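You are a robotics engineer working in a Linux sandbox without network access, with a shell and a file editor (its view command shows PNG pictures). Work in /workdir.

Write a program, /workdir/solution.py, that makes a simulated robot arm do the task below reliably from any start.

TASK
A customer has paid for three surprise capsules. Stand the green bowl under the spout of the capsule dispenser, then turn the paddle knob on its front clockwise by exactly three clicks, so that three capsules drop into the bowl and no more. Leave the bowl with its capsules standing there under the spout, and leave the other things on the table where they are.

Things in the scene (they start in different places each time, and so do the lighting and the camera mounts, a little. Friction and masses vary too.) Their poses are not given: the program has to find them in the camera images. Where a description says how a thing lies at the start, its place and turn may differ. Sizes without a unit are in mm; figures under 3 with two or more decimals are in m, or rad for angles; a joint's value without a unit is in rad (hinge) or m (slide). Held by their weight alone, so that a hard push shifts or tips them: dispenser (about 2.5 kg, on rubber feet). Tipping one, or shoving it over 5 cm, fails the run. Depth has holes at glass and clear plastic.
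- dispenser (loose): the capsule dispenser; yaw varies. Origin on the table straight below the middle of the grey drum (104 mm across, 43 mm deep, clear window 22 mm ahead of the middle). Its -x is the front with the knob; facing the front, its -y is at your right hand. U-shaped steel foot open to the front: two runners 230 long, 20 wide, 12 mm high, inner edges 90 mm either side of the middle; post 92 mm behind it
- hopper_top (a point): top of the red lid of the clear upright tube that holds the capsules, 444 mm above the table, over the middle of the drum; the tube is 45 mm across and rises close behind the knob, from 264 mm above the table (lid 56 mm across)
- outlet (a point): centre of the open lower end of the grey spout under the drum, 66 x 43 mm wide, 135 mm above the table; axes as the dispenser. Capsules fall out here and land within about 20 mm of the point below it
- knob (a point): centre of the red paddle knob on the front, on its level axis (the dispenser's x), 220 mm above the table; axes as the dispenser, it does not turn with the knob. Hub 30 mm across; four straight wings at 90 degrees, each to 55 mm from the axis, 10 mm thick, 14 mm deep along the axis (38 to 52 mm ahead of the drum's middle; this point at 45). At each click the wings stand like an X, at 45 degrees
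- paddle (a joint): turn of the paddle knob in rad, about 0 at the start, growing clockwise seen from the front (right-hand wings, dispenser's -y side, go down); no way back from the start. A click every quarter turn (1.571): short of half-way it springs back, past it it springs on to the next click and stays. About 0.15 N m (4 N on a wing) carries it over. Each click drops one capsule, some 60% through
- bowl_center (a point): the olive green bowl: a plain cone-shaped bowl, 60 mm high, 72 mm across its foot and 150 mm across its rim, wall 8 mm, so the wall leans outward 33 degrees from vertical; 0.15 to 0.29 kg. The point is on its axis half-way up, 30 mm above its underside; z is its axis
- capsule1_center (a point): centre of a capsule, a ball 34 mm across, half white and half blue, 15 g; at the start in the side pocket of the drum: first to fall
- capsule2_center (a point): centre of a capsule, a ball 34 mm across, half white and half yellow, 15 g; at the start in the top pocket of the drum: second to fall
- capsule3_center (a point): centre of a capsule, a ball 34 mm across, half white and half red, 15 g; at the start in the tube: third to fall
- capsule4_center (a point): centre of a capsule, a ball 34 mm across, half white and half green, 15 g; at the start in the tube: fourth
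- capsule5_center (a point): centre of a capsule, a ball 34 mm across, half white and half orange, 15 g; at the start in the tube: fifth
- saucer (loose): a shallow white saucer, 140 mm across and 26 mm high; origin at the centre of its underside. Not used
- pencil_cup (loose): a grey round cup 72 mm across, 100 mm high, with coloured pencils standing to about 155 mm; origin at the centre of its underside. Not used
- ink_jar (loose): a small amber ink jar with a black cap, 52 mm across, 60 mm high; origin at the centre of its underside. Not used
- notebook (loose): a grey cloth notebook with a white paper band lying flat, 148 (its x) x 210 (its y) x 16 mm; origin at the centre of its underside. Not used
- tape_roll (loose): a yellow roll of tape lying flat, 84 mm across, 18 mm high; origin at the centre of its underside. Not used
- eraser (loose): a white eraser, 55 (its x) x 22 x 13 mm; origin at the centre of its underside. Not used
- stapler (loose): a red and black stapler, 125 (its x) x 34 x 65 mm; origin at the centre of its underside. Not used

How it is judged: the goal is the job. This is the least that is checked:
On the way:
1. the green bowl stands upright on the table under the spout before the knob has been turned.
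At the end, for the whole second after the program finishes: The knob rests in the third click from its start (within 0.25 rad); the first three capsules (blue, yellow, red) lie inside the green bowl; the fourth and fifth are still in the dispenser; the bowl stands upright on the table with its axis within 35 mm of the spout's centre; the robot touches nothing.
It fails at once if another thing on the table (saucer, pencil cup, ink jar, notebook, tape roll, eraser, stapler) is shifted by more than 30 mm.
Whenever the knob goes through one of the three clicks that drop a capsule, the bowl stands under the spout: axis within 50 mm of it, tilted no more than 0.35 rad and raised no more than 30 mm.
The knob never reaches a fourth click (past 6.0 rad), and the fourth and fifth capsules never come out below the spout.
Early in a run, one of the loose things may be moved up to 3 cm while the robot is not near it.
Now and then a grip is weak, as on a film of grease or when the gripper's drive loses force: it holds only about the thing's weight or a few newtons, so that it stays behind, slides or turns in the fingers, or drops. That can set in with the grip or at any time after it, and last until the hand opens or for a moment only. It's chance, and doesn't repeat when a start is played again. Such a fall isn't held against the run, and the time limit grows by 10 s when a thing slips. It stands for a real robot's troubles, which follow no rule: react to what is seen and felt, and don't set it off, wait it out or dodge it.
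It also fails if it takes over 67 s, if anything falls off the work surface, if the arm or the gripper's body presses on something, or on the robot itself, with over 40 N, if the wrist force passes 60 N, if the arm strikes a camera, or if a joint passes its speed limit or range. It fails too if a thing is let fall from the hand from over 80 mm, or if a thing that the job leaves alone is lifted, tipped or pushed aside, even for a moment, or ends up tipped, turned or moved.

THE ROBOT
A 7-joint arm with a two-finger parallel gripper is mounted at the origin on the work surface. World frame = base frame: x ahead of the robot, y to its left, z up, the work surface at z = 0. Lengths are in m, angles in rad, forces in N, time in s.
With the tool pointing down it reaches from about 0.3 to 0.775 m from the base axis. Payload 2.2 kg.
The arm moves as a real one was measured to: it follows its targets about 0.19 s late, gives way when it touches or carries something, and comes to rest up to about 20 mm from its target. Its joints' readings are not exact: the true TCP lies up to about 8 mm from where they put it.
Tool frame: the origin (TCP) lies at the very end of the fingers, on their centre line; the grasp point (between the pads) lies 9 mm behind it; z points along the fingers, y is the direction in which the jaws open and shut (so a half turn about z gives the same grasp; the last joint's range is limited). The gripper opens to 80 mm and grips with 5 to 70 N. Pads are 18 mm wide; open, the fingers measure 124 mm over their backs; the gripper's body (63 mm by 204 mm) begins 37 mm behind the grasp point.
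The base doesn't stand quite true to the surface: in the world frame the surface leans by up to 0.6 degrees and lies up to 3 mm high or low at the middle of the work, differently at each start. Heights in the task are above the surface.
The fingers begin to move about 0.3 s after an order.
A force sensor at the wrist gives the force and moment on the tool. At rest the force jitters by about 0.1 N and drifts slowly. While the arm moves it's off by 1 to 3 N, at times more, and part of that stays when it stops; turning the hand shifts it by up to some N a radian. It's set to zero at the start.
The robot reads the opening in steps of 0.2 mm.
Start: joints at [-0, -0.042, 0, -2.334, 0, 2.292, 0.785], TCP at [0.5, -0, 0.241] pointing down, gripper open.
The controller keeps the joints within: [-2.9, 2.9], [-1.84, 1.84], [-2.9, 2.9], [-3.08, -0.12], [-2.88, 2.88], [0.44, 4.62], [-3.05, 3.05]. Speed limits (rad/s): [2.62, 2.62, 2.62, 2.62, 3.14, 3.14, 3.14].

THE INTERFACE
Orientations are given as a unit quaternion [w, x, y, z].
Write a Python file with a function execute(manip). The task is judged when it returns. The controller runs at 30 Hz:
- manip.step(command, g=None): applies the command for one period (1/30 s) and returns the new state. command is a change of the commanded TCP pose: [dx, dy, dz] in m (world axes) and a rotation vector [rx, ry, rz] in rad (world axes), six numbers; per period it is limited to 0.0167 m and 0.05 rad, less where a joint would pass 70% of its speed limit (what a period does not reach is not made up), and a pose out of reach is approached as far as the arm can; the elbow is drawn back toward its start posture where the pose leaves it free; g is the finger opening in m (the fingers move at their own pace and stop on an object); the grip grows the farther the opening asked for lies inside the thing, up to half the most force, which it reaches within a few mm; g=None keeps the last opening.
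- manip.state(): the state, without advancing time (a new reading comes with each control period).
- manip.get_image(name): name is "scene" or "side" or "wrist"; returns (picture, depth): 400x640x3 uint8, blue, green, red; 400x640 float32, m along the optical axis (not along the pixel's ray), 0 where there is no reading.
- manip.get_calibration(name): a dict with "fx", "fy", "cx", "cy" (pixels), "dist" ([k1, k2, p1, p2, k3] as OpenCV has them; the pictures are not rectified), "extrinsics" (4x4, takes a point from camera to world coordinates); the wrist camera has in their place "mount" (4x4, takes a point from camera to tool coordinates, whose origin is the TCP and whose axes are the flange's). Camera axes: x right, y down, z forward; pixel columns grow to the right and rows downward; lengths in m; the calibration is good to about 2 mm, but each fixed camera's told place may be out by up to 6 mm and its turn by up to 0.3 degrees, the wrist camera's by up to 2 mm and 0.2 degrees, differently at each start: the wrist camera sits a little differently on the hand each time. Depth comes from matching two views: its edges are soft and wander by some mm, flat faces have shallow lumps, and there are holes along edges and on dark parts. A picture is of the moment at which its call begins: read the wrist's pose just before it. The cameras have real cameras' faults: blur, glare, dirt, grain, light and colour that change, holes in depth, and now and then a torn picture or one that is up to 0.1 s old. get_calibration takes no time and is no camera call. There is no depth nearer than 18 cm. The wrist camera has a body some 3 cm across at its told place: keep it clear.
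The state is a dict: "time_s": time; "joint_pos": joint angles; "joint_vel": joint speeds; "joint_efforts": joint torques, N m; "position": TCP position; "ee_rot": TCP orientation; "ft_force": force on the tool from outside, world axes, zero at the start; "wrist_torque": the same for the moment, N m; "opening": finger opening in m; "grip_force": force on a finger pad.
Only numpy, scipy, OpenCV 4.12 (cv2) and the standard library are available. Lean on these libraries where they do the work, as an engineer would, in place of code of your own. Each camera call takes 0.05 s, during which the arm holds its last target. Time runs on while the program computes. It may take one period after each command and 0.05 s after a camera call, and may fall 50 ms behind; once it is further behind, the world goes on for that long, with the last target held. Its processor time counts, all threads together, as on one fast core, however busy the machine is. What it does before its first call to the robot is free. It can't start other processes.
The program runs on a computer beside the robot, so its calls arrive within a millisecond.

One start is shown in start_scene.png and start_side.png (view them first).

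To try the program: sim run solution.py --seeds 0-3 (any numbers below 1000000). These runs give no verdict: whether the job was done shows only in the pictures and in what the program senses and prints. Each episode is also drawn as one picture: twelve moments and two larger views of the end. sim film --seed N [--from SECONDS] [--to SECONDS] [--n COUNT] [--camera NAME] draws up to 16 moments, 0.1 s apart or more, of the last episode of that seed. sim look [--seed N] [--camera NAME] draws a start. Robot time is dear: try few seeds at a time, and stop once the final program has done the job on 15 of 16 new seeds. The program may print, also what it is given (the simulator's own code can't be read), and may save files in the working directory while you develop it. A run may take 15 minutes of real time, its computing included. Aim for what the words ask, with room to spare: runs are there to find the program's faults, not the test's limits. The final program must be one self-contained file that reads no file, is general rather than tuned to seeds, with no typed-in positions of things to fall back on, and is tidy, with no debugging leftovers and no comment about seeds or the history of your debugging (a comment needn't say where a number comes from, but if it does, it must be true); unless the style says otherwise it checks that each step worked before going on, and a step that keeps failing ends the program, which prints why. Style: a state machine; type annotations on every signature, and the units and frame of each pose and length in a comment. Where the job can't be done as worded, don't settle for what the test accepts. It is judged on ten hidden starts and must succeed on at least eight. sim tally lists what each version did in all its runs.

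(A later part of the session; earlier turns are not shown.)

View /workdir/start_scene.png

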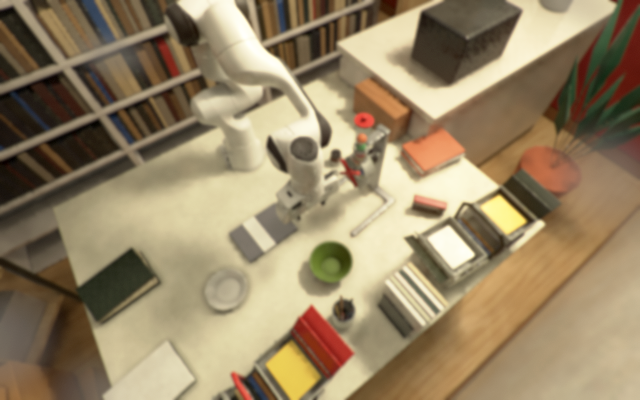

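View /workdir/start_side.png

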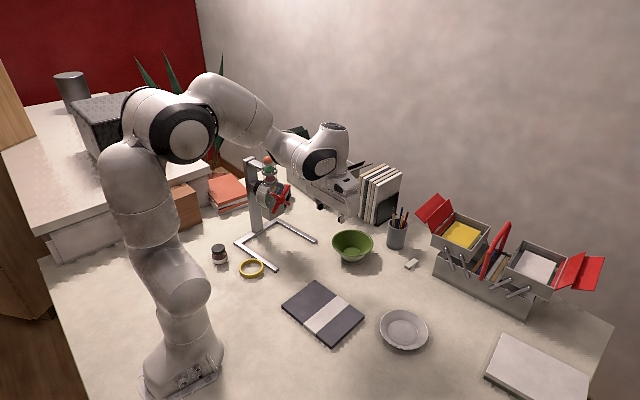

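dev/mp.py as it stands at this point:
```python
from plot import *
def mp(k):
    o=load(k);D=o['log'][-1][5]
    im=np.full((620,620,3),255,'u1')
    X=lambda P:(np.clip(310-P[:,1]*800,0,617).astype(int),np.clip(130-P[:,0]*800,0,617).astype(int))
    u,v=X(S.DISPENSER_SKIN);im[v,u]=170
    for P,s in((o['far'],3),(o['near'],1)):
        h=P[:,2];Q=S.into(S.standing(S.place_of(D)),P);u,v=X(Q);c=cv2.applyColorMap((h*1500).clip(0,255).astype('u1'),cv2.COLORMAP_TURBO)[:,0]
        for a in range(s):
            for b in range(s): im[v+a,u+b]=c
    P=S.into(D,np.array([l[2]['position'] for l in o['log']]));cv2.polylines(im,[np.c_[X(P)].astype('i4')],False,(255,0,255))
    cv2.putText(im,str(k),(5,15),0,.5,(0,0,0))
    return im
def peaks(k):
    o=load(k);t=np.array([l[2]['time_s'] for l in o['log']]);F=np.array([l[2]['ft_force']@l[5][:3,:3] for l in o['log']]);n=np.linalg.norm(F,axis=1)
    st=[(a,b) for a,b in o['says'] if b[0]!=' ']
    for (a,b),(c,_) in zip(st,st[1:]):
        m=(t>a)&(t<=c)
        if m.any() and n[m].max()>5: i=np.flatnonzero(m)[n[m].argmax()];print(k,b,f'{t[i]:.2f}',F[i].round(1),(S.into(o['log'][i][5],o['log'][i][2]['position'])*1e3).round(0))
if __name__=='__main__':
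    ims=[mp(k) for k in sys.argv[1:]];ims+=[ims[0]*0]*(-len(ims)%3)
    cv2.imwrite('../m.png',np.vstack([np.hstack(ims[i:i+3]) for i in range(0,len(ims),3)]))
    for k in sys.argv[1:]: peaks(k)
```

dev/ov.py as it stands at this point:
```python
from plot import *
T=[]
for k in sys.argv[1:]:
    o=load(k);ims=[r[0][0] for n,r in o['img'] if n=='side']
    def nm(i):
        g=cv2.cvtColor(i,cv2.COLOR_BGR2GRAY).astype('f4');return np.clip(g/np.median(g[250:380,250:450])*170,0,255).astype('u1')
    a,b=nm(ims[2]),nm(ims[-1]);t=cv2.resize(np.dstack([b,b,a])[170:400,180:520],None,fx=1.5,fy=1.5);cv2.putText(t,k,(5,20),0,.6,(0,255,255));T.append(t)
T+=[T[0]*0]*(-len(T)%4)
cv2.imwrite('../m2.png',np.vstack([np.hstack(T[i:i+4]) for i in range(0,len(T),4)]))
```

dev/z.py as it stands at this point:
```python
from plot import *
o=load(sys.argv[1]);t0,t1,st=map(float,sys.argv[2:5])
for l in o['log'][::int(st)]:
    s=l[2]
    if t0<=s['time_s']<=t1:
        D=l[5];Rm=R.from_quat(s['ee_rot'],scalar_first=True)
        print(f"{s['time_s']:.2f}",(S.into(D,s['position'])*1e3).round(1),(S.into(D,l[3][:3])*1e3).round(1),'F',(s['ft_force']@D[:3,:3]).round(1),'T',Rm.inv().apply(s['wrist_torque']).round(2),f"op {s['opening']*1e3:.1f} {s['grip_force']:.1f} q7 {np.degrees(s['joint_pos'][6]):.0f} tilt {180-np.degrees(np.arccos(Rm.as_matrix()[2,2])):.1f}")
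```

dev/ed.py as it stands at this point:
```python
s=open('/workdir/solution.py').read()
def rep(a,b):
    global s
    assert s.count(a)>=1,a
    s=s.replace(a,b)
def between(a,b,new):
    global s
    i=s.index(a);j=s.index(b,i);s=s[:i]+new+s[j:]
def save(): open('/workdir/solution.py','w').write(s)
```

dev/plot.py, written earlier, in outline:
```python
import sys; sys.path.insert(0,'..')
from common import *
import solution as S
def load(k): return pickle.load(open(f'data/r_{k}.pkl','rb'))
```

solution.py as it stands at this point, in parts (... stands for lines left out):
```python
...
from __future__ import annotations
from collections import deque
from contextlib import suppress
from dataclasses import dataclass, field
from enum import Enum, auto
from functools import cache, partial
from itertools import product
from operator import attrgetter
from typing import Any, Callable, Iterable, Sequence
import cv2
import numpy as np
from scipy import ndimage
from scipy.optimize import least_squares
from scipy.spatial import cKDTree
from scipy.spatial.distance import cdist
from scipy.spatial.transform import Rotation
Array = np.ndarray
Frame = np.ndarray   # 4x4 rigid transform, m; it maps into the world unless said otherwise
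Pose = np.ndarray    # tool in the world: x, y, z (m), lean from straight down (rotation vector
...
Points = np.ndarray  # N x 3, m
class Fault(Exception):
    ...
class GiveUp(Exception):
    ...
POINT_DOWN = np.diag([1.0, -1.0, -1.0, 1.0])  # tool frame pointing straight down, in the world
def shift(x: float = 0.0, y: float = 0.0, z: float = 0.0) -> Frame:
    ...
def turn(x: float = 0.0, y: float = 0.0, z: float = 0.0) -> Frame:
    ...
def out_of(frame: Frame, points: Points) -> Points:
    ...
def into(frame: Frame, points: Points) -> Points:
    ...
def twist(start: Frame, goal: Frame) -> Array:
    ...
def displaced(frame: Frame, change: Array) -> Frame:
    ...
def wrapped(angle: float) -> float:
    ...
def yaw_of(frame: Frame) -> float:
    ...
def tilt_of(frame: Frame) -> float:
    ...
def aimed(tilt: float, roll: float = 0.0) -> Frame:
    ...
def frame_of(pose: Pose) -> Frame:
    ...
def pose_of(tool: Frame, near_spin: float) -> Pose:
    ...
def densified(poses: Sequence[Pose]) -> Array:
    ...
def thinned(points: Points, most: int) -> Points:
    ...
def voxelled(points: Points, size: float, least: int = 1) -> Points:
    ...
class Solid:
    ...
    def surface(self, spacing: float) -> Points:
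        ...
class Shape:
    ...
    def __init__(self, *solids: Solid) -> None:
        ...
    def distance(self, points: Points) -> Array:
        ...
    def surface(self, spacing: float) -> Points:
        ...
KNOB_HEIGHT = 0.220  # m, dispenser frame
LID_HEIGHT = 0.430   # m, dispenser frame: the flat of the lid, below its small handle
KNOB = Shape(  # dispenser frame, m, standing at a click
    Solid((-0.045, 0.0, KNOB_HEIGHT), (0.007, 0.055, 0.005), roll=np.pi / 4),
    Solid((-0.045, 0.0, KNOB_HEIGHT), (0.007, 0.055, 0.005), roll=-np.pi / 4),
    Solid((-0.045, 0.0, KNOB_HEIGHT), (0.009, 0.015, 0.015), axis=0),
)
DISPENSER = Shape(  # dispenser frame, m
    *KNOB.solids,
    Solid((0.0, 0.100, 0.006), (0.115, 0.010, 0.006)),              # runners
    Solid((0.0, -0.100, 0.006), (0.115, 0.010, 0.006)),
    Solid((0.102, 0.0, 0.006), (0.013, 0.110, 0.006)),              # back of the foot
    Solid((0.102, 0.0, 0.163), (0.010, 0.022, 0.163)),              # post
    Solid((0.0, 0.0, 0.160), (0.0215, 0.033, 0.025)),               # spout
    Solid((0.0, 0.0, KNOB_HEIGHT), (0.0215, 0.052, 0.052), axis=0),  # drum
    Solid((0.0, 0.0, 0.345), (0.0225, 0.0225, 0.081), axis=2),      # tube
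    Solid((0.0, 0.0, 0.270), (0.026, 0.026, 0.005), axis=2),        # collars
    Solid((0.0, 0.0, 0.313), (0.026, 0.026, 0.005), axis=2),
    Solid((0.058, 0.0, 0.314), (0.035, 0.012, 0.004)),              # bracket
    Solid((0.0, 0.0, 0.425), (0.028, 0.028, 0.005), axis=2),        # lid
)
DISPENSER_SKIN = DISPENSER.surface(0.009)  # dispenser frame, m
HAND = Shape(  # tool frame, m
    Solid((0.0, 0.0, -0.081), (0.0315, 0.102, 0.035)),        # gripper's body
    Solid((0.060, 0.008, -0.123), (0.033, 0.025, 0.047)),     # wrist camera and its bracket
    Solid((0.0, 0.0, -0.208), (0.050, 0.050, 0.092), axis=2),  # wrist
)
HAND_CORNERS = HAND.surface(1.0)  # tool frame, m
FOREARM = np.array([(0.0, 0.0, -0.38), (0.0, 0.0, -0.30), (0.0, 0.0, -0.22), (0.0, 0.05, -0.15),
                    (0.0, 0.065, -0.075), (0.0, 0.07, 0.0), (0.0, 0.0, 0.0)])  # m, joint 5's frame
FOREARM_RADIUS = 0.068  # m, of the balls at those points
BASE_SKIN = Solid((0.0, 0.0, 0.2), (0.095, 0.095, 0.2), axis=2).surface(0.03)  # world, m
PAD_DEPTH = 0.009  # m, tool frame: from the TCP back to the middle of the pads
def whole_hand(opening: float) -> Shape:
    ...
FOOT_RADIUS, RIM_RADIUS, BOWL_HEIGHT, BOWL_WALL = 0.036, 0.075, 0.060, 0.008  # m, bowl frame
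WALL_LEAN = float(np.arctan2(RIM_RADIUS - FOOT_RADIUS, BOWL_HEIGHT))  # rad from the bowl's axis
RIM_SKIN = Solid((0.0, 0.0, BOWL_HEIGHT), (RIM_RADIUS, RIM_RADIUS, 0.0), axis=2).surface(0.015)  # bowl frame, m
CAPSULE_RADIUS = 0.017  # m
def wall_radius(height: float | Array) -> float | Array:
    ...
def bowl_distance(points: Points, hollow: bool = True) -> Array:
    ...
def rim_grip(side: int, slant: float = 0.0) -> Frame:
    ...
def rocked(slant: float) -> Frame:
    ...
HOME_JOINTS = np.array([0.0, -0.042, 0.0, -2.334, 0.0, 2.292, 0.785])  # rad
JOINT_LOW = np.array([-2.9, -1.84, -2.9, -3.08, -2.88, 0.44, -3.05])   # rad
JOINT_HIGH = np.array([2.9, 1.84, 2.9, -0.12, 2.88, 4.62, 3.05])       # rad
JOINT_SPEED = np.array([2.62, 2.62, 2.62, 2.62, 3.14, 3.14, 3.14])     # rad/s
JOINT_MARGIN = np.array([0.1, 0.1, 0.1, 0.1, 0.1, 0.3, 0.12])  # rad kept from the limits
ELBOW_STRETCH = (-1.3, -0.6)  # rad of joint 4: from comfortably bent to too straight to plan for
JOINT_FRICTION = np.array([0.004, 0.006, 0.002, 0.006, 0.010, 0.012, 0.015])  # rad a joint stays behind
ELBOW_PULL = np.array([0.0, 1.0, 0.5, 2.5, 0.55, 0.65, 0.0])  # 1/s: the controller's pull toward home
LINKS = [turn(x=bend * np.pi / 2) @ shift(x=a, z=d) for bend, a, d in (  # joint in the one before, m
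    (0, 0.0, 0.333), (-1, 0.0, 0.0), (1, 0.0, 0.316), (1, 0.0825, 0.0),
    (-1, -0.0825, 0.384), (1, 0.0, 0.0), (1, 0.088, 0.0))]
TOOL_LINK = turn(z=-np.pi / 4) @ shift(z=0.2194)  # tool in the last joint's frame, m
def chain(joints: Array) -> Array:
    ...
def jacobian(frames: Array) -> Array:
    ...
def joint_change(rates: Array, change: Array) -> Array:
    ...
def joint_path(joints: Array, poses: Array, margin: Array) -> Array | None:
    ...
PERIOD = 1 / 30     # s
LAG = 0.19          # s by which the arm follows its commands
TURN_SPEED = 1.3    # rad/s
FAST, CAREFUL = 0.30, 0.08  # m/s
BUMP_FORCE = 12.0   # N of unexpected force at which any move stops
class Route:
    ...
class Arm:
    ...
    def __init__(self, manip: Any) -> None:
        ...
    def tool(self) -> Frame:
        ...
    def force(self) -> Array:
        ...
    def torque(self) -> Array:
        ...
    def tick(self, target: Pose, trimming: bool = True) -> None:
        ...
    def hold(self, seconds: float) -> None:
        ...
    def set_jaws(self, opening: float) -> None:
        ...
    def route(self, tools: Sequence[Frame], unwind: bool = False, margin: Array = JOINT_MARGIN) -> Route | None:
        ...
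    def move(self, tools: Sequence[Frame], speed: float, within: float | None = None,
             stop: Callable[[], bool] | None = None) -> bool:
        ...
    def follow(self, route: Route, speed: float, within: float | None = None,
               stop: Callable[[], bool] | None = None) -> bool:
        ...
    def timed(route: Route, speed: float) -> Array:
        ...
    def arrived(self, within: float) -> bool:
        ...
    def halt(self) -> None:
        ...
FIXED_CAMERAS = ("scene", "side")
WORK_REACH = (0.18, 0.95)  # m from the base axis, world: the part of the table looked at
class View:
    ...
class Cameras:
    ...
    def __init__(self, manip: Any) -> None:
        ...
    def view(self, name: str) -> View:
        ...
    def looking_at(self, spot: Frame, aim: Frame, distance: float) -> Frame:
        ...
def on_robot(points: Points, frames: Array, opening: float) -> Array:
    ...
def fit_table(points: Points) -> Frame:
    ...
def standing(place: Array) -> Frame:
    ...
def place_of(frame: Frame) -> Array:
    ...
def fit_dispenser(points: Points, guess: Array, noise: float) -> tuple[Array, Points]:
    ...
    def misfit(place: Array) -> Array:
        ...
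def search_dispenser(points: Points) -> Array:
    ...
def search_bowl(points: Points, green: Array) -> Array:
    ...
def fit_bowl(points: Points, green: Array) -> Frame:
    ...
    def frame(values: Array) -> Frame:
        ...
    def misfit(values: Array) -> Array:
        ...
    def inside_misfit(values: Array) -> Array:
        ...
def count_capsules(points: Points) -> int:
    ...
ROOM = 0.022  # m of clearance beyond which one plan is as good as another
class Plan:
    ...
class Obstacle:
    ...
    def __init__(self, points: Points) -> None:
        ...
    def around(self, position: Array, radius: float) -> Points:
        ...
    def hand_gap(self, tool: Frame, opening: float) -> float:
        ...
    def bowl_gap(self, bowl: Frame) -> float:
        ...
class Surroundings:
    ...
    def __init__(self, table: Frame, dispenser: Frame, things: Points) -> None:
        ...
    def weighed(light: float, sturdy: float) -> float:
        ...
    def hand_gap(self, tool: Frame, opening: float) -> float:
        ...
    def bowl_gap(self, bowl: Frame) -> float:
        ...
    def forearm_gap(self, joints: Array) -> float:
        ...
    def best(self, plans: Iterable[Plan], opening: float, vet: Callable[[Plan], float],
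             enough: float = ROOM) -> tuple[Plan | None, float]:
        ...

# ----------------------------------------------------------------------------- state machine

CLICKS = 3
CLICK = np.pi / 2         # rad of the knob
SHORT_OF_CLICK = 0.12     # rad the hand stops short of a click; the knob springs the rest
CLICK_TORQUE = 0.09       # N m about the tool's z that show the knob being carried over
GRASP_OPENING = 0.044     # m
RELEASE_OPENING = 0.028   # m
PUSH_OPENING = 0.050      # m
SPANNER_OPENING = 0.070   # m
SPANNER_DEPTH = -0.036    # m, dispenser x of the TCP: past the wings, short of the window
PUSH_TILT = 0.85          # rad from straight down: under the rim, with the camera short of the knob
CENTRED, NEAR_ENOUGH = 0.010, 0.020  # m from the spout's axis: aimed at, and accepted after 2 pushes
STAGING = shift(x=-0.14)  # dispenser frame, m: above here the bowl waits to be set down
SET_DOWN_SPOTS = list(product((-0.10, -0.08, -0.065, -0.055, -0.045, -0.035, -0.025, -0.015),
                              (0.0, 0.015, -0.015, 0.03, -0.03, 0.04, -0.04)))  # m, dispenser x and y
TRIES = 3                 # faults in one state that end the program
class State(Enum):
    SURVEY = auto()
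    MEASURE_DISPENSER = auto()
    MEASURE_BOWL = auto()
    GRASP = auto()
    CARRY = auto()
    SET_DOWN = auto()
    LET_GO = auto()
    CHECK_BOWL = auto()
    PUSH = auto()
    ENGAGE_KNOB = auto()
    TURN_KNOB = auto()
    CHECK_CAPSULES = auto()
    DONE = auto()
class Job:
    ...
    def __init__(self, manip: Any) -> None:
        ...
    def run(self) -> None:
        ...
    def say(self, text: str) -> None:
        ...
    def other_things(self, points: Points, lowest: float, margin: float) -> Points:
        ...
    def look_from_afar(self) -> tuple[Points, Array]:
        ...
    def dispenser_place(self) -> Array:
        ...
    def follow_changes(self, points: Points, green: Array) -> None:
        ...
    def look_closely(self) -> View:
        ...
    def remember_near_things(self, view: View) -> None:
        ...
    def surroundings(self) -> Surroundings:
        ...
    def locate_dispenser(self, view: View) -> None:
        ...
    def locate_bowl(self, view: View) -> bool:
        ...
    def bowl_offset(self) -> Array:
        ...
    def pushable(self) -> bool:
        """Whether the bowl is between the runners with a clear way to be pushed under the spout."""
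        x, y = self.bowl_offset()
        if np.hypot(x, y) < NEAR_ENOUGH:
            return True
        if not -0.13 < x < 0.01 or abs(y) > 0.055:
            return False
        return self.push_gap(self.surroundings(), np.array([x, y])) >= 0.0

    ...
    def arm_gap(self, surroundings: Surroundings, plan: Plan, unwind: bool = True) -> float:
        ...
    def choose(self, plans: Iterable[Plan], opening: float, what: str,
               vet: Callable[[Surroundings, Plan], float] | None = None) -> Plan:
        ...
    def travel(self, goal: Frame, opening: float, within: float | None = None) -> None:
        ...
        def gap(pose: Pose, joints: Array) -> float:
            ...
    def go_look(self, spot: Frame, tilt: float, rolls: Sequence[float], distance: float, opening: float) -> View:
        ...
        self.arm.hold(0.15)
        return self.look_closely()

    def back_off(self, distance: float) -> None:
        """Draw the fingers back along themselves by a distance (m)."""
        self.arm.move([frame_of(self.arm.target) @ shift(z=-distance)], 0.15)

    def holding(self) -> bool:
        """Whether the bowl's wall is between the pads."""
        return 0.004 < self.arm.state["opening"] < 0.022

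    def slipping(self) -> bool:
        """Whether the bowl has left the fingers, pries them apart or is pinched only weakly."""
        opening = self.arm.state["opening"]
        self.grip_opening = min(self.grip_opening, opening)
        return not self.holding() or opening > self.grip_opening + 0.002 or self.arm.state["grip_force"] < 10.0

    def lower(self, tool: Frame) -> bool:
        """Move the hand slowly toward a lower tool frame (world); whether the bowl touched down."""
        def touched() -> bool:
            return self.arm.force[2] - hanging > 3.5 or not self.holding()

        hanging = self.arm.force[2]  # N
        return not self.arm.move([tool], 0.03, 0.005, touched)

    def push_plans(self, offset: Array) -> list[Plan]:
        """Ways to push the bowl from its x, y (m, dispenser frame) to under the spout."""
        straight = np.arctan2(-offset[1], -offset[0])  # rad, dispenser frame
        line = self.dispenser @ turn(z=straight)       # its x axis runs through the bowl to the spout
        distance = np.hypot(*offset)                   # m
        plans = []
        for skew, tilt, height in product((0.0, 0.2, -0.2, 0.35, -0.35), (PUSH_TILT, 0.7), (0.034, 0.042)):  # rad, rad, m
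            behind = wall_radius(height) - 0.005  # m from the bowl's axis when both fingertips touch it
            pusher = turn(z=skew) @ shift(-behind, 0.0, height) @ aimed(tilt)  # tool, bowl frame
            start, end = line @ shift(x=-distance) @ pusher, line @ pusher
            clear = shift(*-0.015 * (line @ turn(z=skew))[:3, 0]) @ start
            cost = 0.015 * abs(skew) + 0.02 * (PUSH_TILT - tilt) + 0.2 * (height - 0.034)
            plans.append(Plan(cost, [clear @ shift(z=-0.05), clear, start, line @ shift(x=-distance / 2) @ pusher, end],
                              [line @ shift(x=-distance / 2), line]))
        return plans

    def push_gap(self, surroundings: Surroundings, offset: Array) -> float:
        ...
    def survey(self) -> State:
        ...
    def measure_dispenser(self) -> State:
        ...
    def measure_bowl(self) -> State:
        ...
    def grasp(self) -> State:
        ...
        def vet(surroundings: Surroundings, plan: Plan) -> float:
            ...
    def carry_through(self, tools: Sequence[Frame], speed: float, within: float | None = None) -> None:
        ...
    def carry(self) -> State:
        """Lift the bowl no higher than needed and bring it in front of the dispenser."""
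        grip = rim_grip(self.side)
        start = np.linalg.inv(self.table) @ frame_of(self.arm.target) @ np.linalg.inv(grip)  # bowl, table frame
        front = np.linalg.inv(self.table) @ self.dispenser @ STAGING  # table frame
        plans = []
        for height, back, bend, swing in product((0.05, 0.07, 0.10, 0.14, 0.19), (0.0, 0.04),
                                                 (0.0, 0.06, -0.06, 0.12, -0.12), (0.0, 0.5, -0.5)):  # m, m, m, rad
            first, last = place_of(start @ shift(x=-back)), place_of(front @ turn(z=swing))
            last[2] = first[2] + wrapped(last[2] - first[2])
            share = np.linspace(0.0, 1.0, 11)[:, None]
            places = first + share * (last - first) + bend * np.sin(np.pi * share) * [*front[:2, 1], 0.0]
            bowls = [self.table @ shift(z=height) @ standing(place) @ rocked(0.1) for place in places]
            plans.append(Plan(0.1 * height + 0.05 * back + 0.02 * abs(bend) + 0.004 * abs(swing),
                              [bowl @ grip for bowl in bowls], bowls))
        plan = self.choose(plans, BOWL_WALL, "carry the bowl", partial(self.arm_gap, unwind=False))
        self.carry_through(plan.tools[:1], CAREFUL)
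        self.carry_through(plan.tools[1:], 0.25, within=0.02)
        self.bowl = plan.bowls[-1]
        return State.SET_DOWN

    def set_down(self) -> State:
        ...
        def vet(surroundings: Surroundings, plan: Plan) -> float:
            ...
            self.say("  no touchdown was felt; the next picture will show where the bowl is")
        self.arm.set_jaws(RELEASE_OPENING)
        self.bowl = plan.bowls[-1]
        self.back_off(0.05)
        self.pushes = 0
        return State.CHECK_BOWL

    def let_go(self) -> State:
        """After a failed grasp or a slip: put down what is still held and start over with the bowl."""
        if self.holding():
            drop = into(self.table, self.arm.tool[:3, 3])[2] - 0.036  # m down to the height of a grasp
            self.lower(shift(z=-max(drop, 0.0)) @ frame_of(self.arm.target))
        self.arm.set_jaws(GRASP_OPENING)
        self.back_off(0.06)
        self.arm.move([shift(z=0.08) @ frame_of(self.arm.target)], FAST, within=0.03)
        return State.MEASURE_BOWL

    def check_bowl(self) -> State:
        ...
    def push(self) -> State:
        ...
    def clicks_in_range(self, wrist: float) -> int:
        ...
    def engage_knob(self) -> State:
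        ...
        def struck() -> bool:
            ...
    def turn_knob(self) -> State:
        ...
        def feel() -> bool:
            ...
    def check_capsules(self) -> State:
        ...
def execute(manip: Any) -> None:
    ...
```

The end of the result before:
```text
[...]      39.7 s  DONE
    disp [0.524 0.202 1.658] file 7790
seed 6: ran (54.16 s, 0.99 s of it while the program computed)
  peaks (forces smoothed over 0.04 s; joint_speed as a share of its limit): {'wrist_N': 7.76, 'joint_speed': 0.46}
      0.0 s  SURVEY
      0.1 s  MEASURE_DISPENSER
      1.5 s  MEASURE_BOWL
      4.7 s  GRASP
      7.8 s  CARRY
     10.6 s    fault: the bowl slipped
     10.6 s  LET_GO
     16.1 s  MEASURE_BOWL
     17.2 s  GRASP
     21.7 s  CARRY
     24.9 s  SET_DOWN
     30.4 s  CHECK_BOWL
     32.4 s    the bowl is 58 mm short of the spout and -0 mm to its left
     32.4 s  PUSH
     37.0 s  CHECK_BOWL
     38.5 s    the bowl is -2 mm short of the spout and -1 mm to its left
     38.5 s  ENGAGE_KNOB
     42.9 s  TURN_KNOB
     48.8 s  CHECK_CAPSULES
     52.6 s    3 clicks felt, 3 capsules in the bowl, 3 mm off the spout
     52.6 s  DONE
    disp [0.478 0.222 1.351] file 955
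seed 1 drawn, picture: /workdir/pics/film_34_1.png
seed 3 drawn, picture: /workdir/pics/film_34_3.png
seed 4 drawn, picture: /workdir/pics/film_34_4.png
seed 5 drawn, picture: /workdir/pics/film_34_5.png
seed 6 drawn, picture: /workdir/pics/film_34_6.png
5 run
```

```bash
cd /workdir/dev; python3 mp.py 3115 8633 3955 7790 955; python3 ov.py 3115 8633 3955 7790 955; python3 z.py 8633 12.0 13.6 2; echo; python3 z.py 3115 11 14.5 4; sim film --seed 6 --from 9.8 --to 21 --n 12 --camera side
```

View /workdir/m2.png

```text
3115 GRASP 8.31 [3.6 1.9 5.9] [-564. -256.   38.]
3115 LET_GO 13.91 [-4.2  2.3  8. ] [-190.   10.   49.]
3115 GRASP 21.69 [ 1.2 -0.3  5.3] [-189.  -13.   64.]
3115 SET_DOWN 27.59 [-4.8  1.7  5.1] [-120.  -35.   41.]
3115 TURN_KNOB 44.70 [-4.2  5.4 -0.4] [-34.   1. 216.]
8633 GRASP 12.26 [2.7 4.1 7.1] [-620.  -71.   40.]
8633 TURN_KNOB 46.42 [-2.2  5.2  1.3] [-37.   0. 218.]
3955 GRASP 9.12 [1.7 2.4 7.1] [-566.    4.   39.]
3955 TURN_KNOB 32.27 [-2.2  5.2 -2.1] [-35.   0. 215.]
7790 SET_DOWN 15.93 [-5.   2.3  6.4] [-115.   -2.   41.]
955 GRASP 7.72 [ 1.5  5.6 10.5] [-504. -207.   39.]
955 CARRY 10.53 [ 4.4  2.9 -3.6] [-213.  -14.   99.]
955 TURN_KNOB 43.73 [-1.9  6.4 -1. ] [-36.  -0. 216.]
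12.06 [-621.1  -69.6   38.3] [-619.8  -68.2   37.3] F [-0.3  0.2 -0.5] T [-0.71 -0.   -0.  ] op 21.7 0.0 q7 34 tilt 27.6
12.12 [-621.1  -69.5   38.3] [-619.8  -68.2   37.3] F [-0.3  0.2 -0.5] T [-0.7  -0.01 -0.01] op 15.1 0.0 q7 34 tilt 27.6
12.19 [-621.   -69.7   38.5] [-619.8  -68.2   37.3] F [1.2 0.1 4.9] T [ 0.38 -0.26 -0.3 ] op 8.5 18.6 q7 34 tilt 27.6
12.26 [-620.1  -71.3   40.2] [-619.8  -68.2   37.3] F [2.7 4.1 7.1] T [-0.07 -1.   -0.23] op 7.0 33.1 q7 34 tilt 27.9
12.32 [-619.9  -72.    41.3] [-619.8  -68.2   37.3] F [1.9 2.5 4.6] T [-0.16 -0.81 -0.22] op 6.8 32.9 q7 34 tilt 28.0
12.46 [-619.4  -72.3   41.6] [-619.8  -68.2   37.3] F [ 0.5 -0.2  0.8] T [-0.29 -0.17 -0.11] op 7.0 11.9 q7 34 tilt 28.0
12.53 [-619.1  -72.1   41.3] [-619.8  -68.2   38.9] F [ 0.7 -0.1  0.7] T [-0.28 -0.17 -0.1 ] op 7.2 11.4 q7 35 tilt 28.0
12.59 [-618.8  -71.7   40.8] [-619.7  -68.2   42.7] F [ 1.1 -0.2  0. ] T [-0.29 -0.16 -0.11] op 7.2 11.4 q7 35 tilt 27.9
12.66 [-618.6  -71.6   40.7] [-619.7  -68.2   48. ] F [0.6 0.  0.8] T [-0.32 -0.17 -0.13] op 7.2 11.4 q7 35 tilt 27.8
12.72 [-618.3  -71.5   40.5] [-619.7  -68.2   53.3] F [ 0.9 -0.3  0.5] T [-0.28 -0.16 -0.11] op 7.4 11.4 q7 36 tilt 27.7
12.79 [-617.9  -71.5   40.8] [-619.6  -68.2   58.7] F [ 1.  -0.8 -0.1] T [-0.22 -0.13 -0.11] op 7.4 11.3 q7 36 tilt 27.6
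12.86 [-617.7  -71.8   42.4] [-619.6  -68.3   64. ] F [ 1.2 -0.8 -0.7] T [-0.22 -0.12 -0.1 ] op 7.0 11.4 q7 37 tilt 27.5
12.93 [-618.2  -72.2   45.6] [-619.5  -68.3   69.3] F [ 0.9 -1.6 -1.3] T [-0.25 -0.09 -0.07] op 6.6 11.4 q7 37 tilt 27.4
12.99 [-619.3  -72.4   50.3] [-619.5  -68.3   74.7] F [ 1.  -1.3 -0.8] T [-0.28 -0.06 -0.03] op 6.3 11.4 q7 37 tilt 27.3
13.06 [-620.6  -72.3   56. ] [-619.4  -68.3   80. ] F [ 0.3 -0.8 -0.6] T [-0.42 -0.04 -0.04] op 5.9 11.4 q7 38 tilt 27.2
13.12 [-622.   -71.4   62.2] [-619.4  -68.4   85.3] F [-0.5 -0.  -0.8] T [-0.67 -0.02 -0.03] op 5.5 11.4 q7 38 tilt 27.1
13.19 [-623.3  -69.8   68.6] [-619.4  -68.4   90.7] F [-0.7  0.8 -0.9] T [-0.93 -0.03 -0.04] op 4.2 1.1 q7 38 tilt 26.9
13.26 [-624.8  -68.    75.3] [-623.3  -69.8   68.6] F [-1.   0.9 -1.1] T [-0.72 -0.02 -0.  ] op 1.1 0.0 q7 38 tilt 26.8
13.32 [-626.1  -66.5   80.6] [-623.3  -69.8   68.6] F [-0.4  0.2  1.9] T [-0.61 -0.   -0.  ] op 0.4 0.0 q7 38 tilt 26.8
13.39 [-627.   -65.2   81. ] [-623.3  -69.8   68.6] F [-1.  -0.1  0.1] T [-0.68  0.06 -0.01] op 0.4 0.0 q7 38 tilt 26.7
13.46 [-626.4  -63.3   78.5] [-623.3  -69.8   68.6] F [-0.4 -0.1 -0.1] T [-0.69 -0.01 -0.  ] op 0.4 0.0 q7 38 tilt 26.5
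13.53 [-625.2  -61.8   75.7] [-623.3  -69.8   68.6] F [-0.3  0.  -1. ] T [-0.7  -0.03  0.  ] op 0.4 0.0 q7 38 tilt 26.4
13.59 [-624.3  -61.1   73.6] [-623.3  -69.8   68.6] F [-0.5  0.1 -1.5] T [-0.71 -0.03 -0.01] op 0.4 0.0 q7 38 tilt 26.3

11.11 [-276.3  -60.5   98.4] [-247.6  -37.9   95.5] F [-0.4  0.3 -2.4] T [-1.09  0.05 -0.01] op 5.9 35.1 q7 7 tilt 27.0
11.24 [-248.8  -40.    98.5] [-220.8  -19.5   95.4] F [ 0.6  0.4 -2.4] T [-1.07  0.05 -0.  ] op 5.9 35.1 q7 7 tilt 26.9
11.38 [-222.7  -19.6   98.4] [-202.1   -6.6   95.3] F [ 0.7  0.2 -2.2] T [-1.02  0.01 -0.01] op 5.9 35.1 q7 7 tilt 26.8
11.51 [-202.2   -2.1   98.5] [-193.3   -0.6   95.2] F [ 0.5  0.3 -3.3] T [-0.95 -0.05 -0.01] op 5.9 35.1 q7 7 tilt 26.4
11.64 [-191.2    8.3   99.1] [-192.7   -0.2   95.2] F [ 0.3  0.8 -2.6] T [-0.94 -0.06 -0.01] op 5.9 35.1 q7 8 tilt 25.9
11.78 [-189.1    9.9  100.4] [-189.2   10.3   99.6] F [-1.1 -0.8  0. ] T [-0.87  0.24 -0.02] op 8.1 0.0 q7 8 tilt 25.8
11.91 [-189.9   10.3  102. ] [-189.2   10.3   99.6] F [-0.3  0.1 -0.1] T [-0.68  0.01  0.  ] op 8.5 0.0 q7 8 tilt 25.9
12.04 [-189.4   13.   103.4] [-189.2   10.3   98.4] F [-0.2 -0.2 -0.2] T [-0.67 -0.02 -0.  ] op 8.5 0.0 q7 8 tilt 25.9
12.18 [-188.1   14.7  103.6] [-189.2   10.3   94.6] F [-0.1  0.2 -0.3] T [-0.68 -0.03  0.01] op 8.5 0.0 q7 8 tilt 25.9
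12.31 [-187.5   14.9  103.3] [-189.1   10.3   90.6] F [ 0.1 -0.1  0.2] T [-0.64 -0.01  0.  ] op 8.5 0.0 q7 6 tilt 26.3
12.44 [-189.1   15.   100.2] [-189.1   10.3   86.6] F [-0.5  0.2  0.6] T [-0.67 -0.05 -0.  ] op 8.5 0.1 q7 4 tilt 26.4
12.57 [-190.9   15.2   94.5] [-189.    10.3   82.6] F [-0.2  0.5  0.6] T [-0.69 -0.08 -0.  ] op 8.5 0.1 q7 3 tilt 26.3
12.71 [-191.3   14.2   87.7] [-189.    10.3   78.6] F [-0.7  0.4  0.7] T [-0.7  -0.07  0.01] op 8.5 0.1 q7 1 tilt 26.3
12.84 [-190.8   12.6   80.7] [-189.    10.3   74.6] F [-0.2  0.1  0.3] T [-0.71 -0.07  0.  ] op 8.5 0.2 q7 0 tilt 26.4
12.97 [-189.9   11.    74.3] [-188.9   10.3   70.6] F [-0.1 -0.2  0.1] T [-0.69 -0.01  0.  ] op 8.5 0.0 q7 -1 tilt 26.4
13.11 [-189.1    9.7   68.9] [-188.9   10.3   66.6] F [-0.3  0.5  0.5] T [-0.73 -0.06  0.01] op 8.5 0.3 q7 -2 tilt 26.4
13.24 [-188.9    9.2   64.7] [-188.8   10.3   62.6] F [-0.5  0.2  0.5] T [-0.73 -0.05  0.  ] op 8.5 0.3 q7 -3 tilt 26.5
13.38 [-189.     9.2   61.3] [-188.8   10.3   58.6] F [-0.5  0.3  0.7] T [-0.73 -0.06 -0.  ] op 8.5 0.4 q7 -4 tilt 26.4
13.51 [-189.3    9.4   58.3] [-188.8   10.3   54.6] F [-0.7  0.4  0.9] T [-0.75 -0.05 -0.01] op 8.5 0.4 q7 -5 tilt 26.4
13.64 [-189.5    9.7   55.3] [-188.7   10.3   50.6] F [-0.9  0.3  0.4] T [-0.75 -0.07  0.01] op 8.5 0.4 q7 -6 tilt 26.4
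13.78 [-189.7    9.9   51.9] [-188.7   10.3   46.6] F [-0.9  0.2  0.5] T [-0.76 -0.08  0.01] op 8.5 0.5 q7 -7 tilt 26.4
13.91 [-190.3    9.8   48.7] [-188.6   10.3   42.6] F [-4.2  2.3  8. ] T [-0.24 -0.46 -0.05] op 8.5 0.5 q7 -9 tilt 26.4
14.04 [-192.1    8.2   48.2] [-190.3    9.8   48.7] F [-2.4  0.9  3.7] T [-0.53 -0.17 -0.03] op 8.5 0.0 q7 -9 tilt 26.5
14.18 [-192.6    7.3   48.3] [-190.3    9.8   48.7] F [-2.   1.1  4.1] T [-0.47 -0.21 -0.03] op 8.5 0.0 q7 -9 tilt 26.5
14.31 [-192.4    7.    48.4] [-190.3    9.8   48.7] F [-2.4  1.4  5. ] T [-0.39 -0.25 -0.04] op 8.5 0.0 q7 -9 tilt 26.4
14.44 [-192.6    6.8   48.3] [-190.3    9.8   48.7] F [-2.9  1.6  4.2] T [-0.6  -0.24 -0.03] op 9.6 0.9 q7 -9 tilt 26.4
picture: /workdir/dev/pics/part_0_6.png
```

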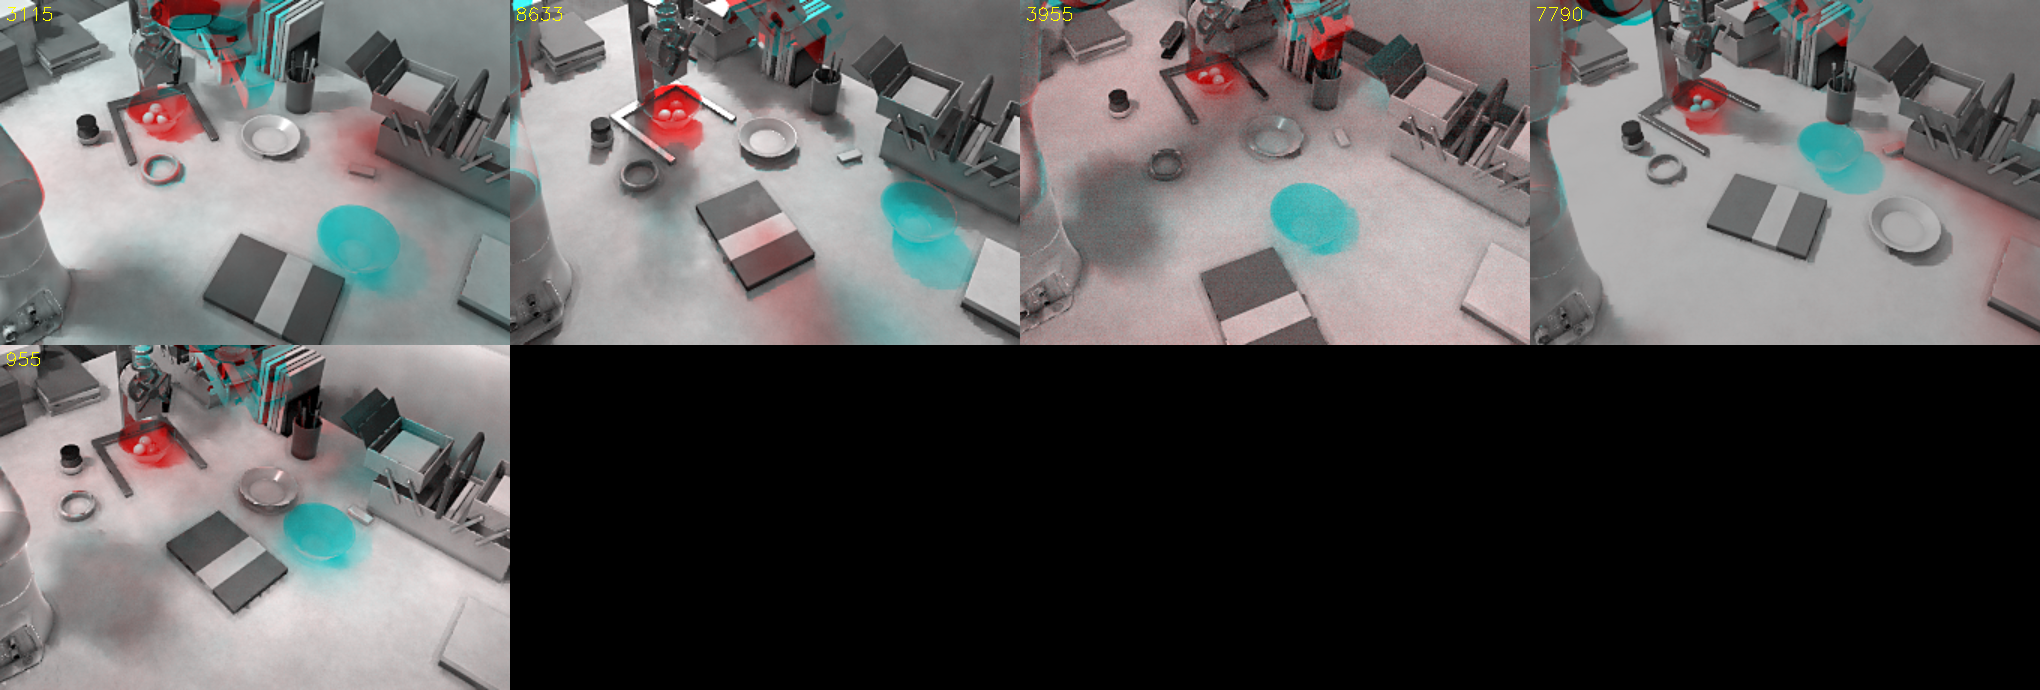

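```bash
cd /workdir/dev; rm -rf pics; python3 - <<'E'
from ed import *
between('''    def holding(self)''','''    def lower(''','''    def holding(self) -> bool:
        """Whether the bowl's wall is between the pads."""
        return 0.004 < self.arm.state["opening"] < 0.022 and self.arm.state["grip_force"] > 0.5

    def out_of_place(self) -> bool:
        """Whether the bowl has left the fingers or has turned and pries them apart."""
        self.grip_opening = min(self.grip_opening, self.arm.state["opening"])
        return not self.holding() or self.arm.state["opening"] > self.grip_opening + 0.002

    def slipping(self) -> bool:
        """Whether the bowl is out of place in the fingers or is pinched only weakly."""
        return self.out_of_place() or self.arm.state["grip_force"] < FIRM_GRIP

''')
rep("GRASP_OPENING = ","FIRM_GRIP = 22.0          # N on a pad; a sound grip gives about 35\nGRASP_OPENING = ")
between('''        """Lift the bowl no higher''','''        self.carry_through(plan.tools[:1], CAREFUL)''','''        """Lift the bowl no higher than needed and bring it before the dispenser, over bare table if possible."""
        grip = rim_grip(self.side)
        start = np.linalg.inv(self.table) @ frame_of(self.arm.target) @ np.linalg.inv(grip)  # bowl, table frame
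        front = np.linalg.inv(self.table) @ self.dispenser @ STAGING  # table frame
        things = self.surroundings().light
        share = np.linspace(0.0, 1.0, 13)[:, None]
        plans = []
        for back, bend, swing in product((0.0, 0.04), (0.0, 0.06, -0.06, 0.12, -0.12, 0.18, -0.18),
                                         (0.0, 0.5, -0.5)):  # m, m, rad
            first, last = place_of(start @ shift(x=-back)), place_of(front @ turn(z=swing))
            last[2] = first[2] + wrapped(last[2] - first[2])
            places = first + share * (last - first) + bend * np.sin(np.pi * share) * [*front[:2, 1], 0.0]
            below = [self.table @ standing(place) for place in places]  # bowl frames on the table
            over_things = np.mean([things.bowl_gap(bowl) < 0.0 for bowl in below])
            cost = 0.05 * back + 0.015 * abs(bend) + 0.004 * abs(swing) + 0.012 * over_things
            for height in (0.05, 0.07, 0.10, 0.14, 0.19):  # m
                raised = shift(z=height) @ rocked(0.1)
                bowls = [bowl @ raised for bowl in below]
                plans.append(Plan(cost + 0.1 * height, [bowl @ grip for bowl in bowls], bowls))
        plan = self.choose(plans, BOWL_WALL, "carry the bowl", partial(self.arm_gap, unwind=False))
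''')
between('''        if self.holding():
            drop =''','''        self.arm.set_jaws(GRASP_OPENING)
        self.back_off(0.06)''','''        drop = into(self.table, self.arm.tool[:3, 3])[2] - rim_grip(self.side)[2, 3]  # m the bowl is up
        if drop > 0.025 and not self.out_of_place():
            with suppress(Fault):  # with no clear spot near by, the bowl goes down where it is
                self.find_clear_spot(drop)
        if drop > 0.005 and self.holding():
            self.lower(shift(z=-drop - 0.005) @ frame_of(self.arm.target))
''')
rep('''    def let_go(self)''','''    def find_clear_spot(self, drop: float) -> None:
        """Take the held bowl to the nearest place where it can be lowered by `drop` (m) onto bare table."""
        here, bowl_in_tool = frame_of(self.arm.target), np.linalg.inv(rim_grip(self.side))
        plans = []
        for distance, heading in product((0.0, 0.04, 0.08, 0.12), np.arange(8) * np.pi / 4):  # m, rad
            over = shift(distance * np.cos(heading), distance * np.sin(heading)) @ here
            tools = [over, shift(z=-drop) @ over]
            plans.append(Plan(0.15 * distance, tools, [tool @ bowl_in_tool for tool in tools]))
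        plan = self.choose(plans, GRASP_OPENING, "put the bowl down", partial(self.arm_gap, unwind=False))
        self.arm.move(plan.tools[:1], 0.15, 0.02, self.out_of_place)

    def let_go(self)''')
rep("[line @ shift(x=-distance / 2), line]))","[line @ shift(x=-share * distance) for share in (0.75, 0.5, 0.25, 0.0)]))")
rep("if not -0.13 < x < 0.01","if not -0.14 < x < 0.01")
save()
E
cat > cv.py <<'E'
from plot import *
from scipy.spatial.distance import cdist
class M:
    def __init__(s,r): s.r=r
    def state(s): return s.r[2]
    def get_image(s,n): return s.r[0]
    def get_calibration(s,n): return {'mount':np.eye(4),**s.r[1]}
for k in sys.argv[1:]:
    o=load(k);W=[r for n,r in o['img'] if n=='wrist'];F=[(n,r) for n,r in o['img'] if n!='wrist']
    v=S.Cameras(M(W[0])).view('wrist');p0,f=S.fit_dispenser(v.points,S.place_of(o['log'][-1][5]),.0015)
    fv=[]
    for n,r in F[4:6]:
        P=S.Cameras(M(r)).view(n).points;a,ff=S.fit_dispenser(P,p0,.004);fv.append(P+[*(p0-a)[:2],0])
    P=np.vstack(fv);e1=[];e2=[]
    for a in np.arange(8)*np.pi/4:
        g=p0+[.036*np.cos(a),.036*np.sin(a),.1*(-1)**int(a*2)]
        e1.append(np.hypot(*(S.fit_dispenser(v.points,g,.0015)[0]-p0)[:2]));e2.append(np.hypot(*(S.fit_dispenser(P,g,.004)[0]-p0)[:2]))
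    v=S.Cameras(M(W[-1])).view('wrist');pl=S.fit_dispenser(v.points,p0,.0015)[0];nr=(np.hypot(*(v.points[:,:2]-pl[:2]).T)<.15)&(v.points[:,2]>.004)&(S.DISPENSER.distance(S.into(S.standing(pl),v.points))>.005)
    pts=S.into(S.fit_bowl(v.points[nr],v.green[nr]),v.points)
    inward=S.wall_radius(pts[:,2])-np.hypot(pts[:,0],pts[:,1]);lo=pts[(inward>0)&(pts[:,2]>0)&(pts[:,2]<.07)];lo=S.voxelled(lo[S.bowl_distance(lo)>.005],.0025)
    c=np.mgrid[-.045:.046:.003,-.045:.046:.003,.022:.056:.003].reshape(3,-1).T;c=c[S.bowl_distance(c)>.012];on=abs(cdist(c,lo)-.017)<.0025;sc=[]
    for i in range(4):
        b=on.sum(1).argmax();sc.append(int(on[b].sum()));on[:,np.linalg.norm(lo-c[b],axis=1)<.021]=False;on[np.linalg.norm(c-c[b],axis=1)<.0255]=False
    print(k,'wrist',(np.array(e1)*1e3).round(),'fixed',(np.array(e2)*1e3).round(),'capsule votes',sc)
E
OMP_NUM_THREADS=1 python3 cv.py 3115 8633 3955 7790 955 356 8366 8586 1631 6237 2013; python3 plot.py 8633 0 22
```

View /workdir/m.png

```text
3115 wrist [0. 0. 0. 0. 0. 0. 0. 0.] fixed [0. 0. 0. 0. 0. 0. 0. 0.] capsule votes [126, 119, 106, 0]
8633 wrist [ 0.  0.  0. 14.  0.  0. 19. 14.] fixed [ 0.  0.  0.  0.  0. 17. 18. 17.] capsule votes [132, 118, 105, 0]
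3955 wrist [0. 0. 0. 0. 0. 0. 0. 0.] fixed [ 0.  0.  0.  0.  0. 18. 17. 17.] capsule votes [136, 118, 99, 0]
7790 wrist [0. 0. 0. 0. 0. 0. 0. 0.] fixed [ 0.  0.  0.  0.  0. 17.  0. 17.] capsule votes [135, 99, 95, 0]
955 wrist [ 0.  0.  0.  0.  0. 13.  0.  0.] fixed [ 0.  0.  0.  0.  0. 17.  0. 16.] capsule votes [130, 121, 92, 0]
356 wrist [ 0.  0.  0.  0.  0.  0. 13.  0.] fixed [ 0.  0.  0.  0. 17. 16.  0. 16.] capsule votes [130, 114, 94, 0]
8366 wrist [ 0.  0.  0.  0.  0.  0. 13.  0.] fixed [16.  0.  0.  0.  0. 16.  0.  0.] capsule votes [140, 120, 88, 0]
8586 wrist [ 0.  0.  0.  0.  0. 13.  0. 13.] fixed [0. 0. 0. 0. 0. 0. 0. 0.] capsule votes [135, 114, 96, 0]
1631 wrist [0. 0. 0. 0. 0. 0. 0. 0.] fixed [0. 0. 0. 0. 0. 0. 0. 0.] capsule votes [144, 113, 105, 0]
6237 wrist [30.  0.  0.  0.  0.  0. 30. 32.] fixed [0. 0. 0. 0. 0. 0. 0. 0.] capsule votes [126, 120, 87, 0]
2013 wrist [0. 0. 0. 0. 0. 0. 0. 0.] fixed [0. 0. 0. 0. 0. 0. 0. 0.] capsule votes [132, 105, 97, 0]
```

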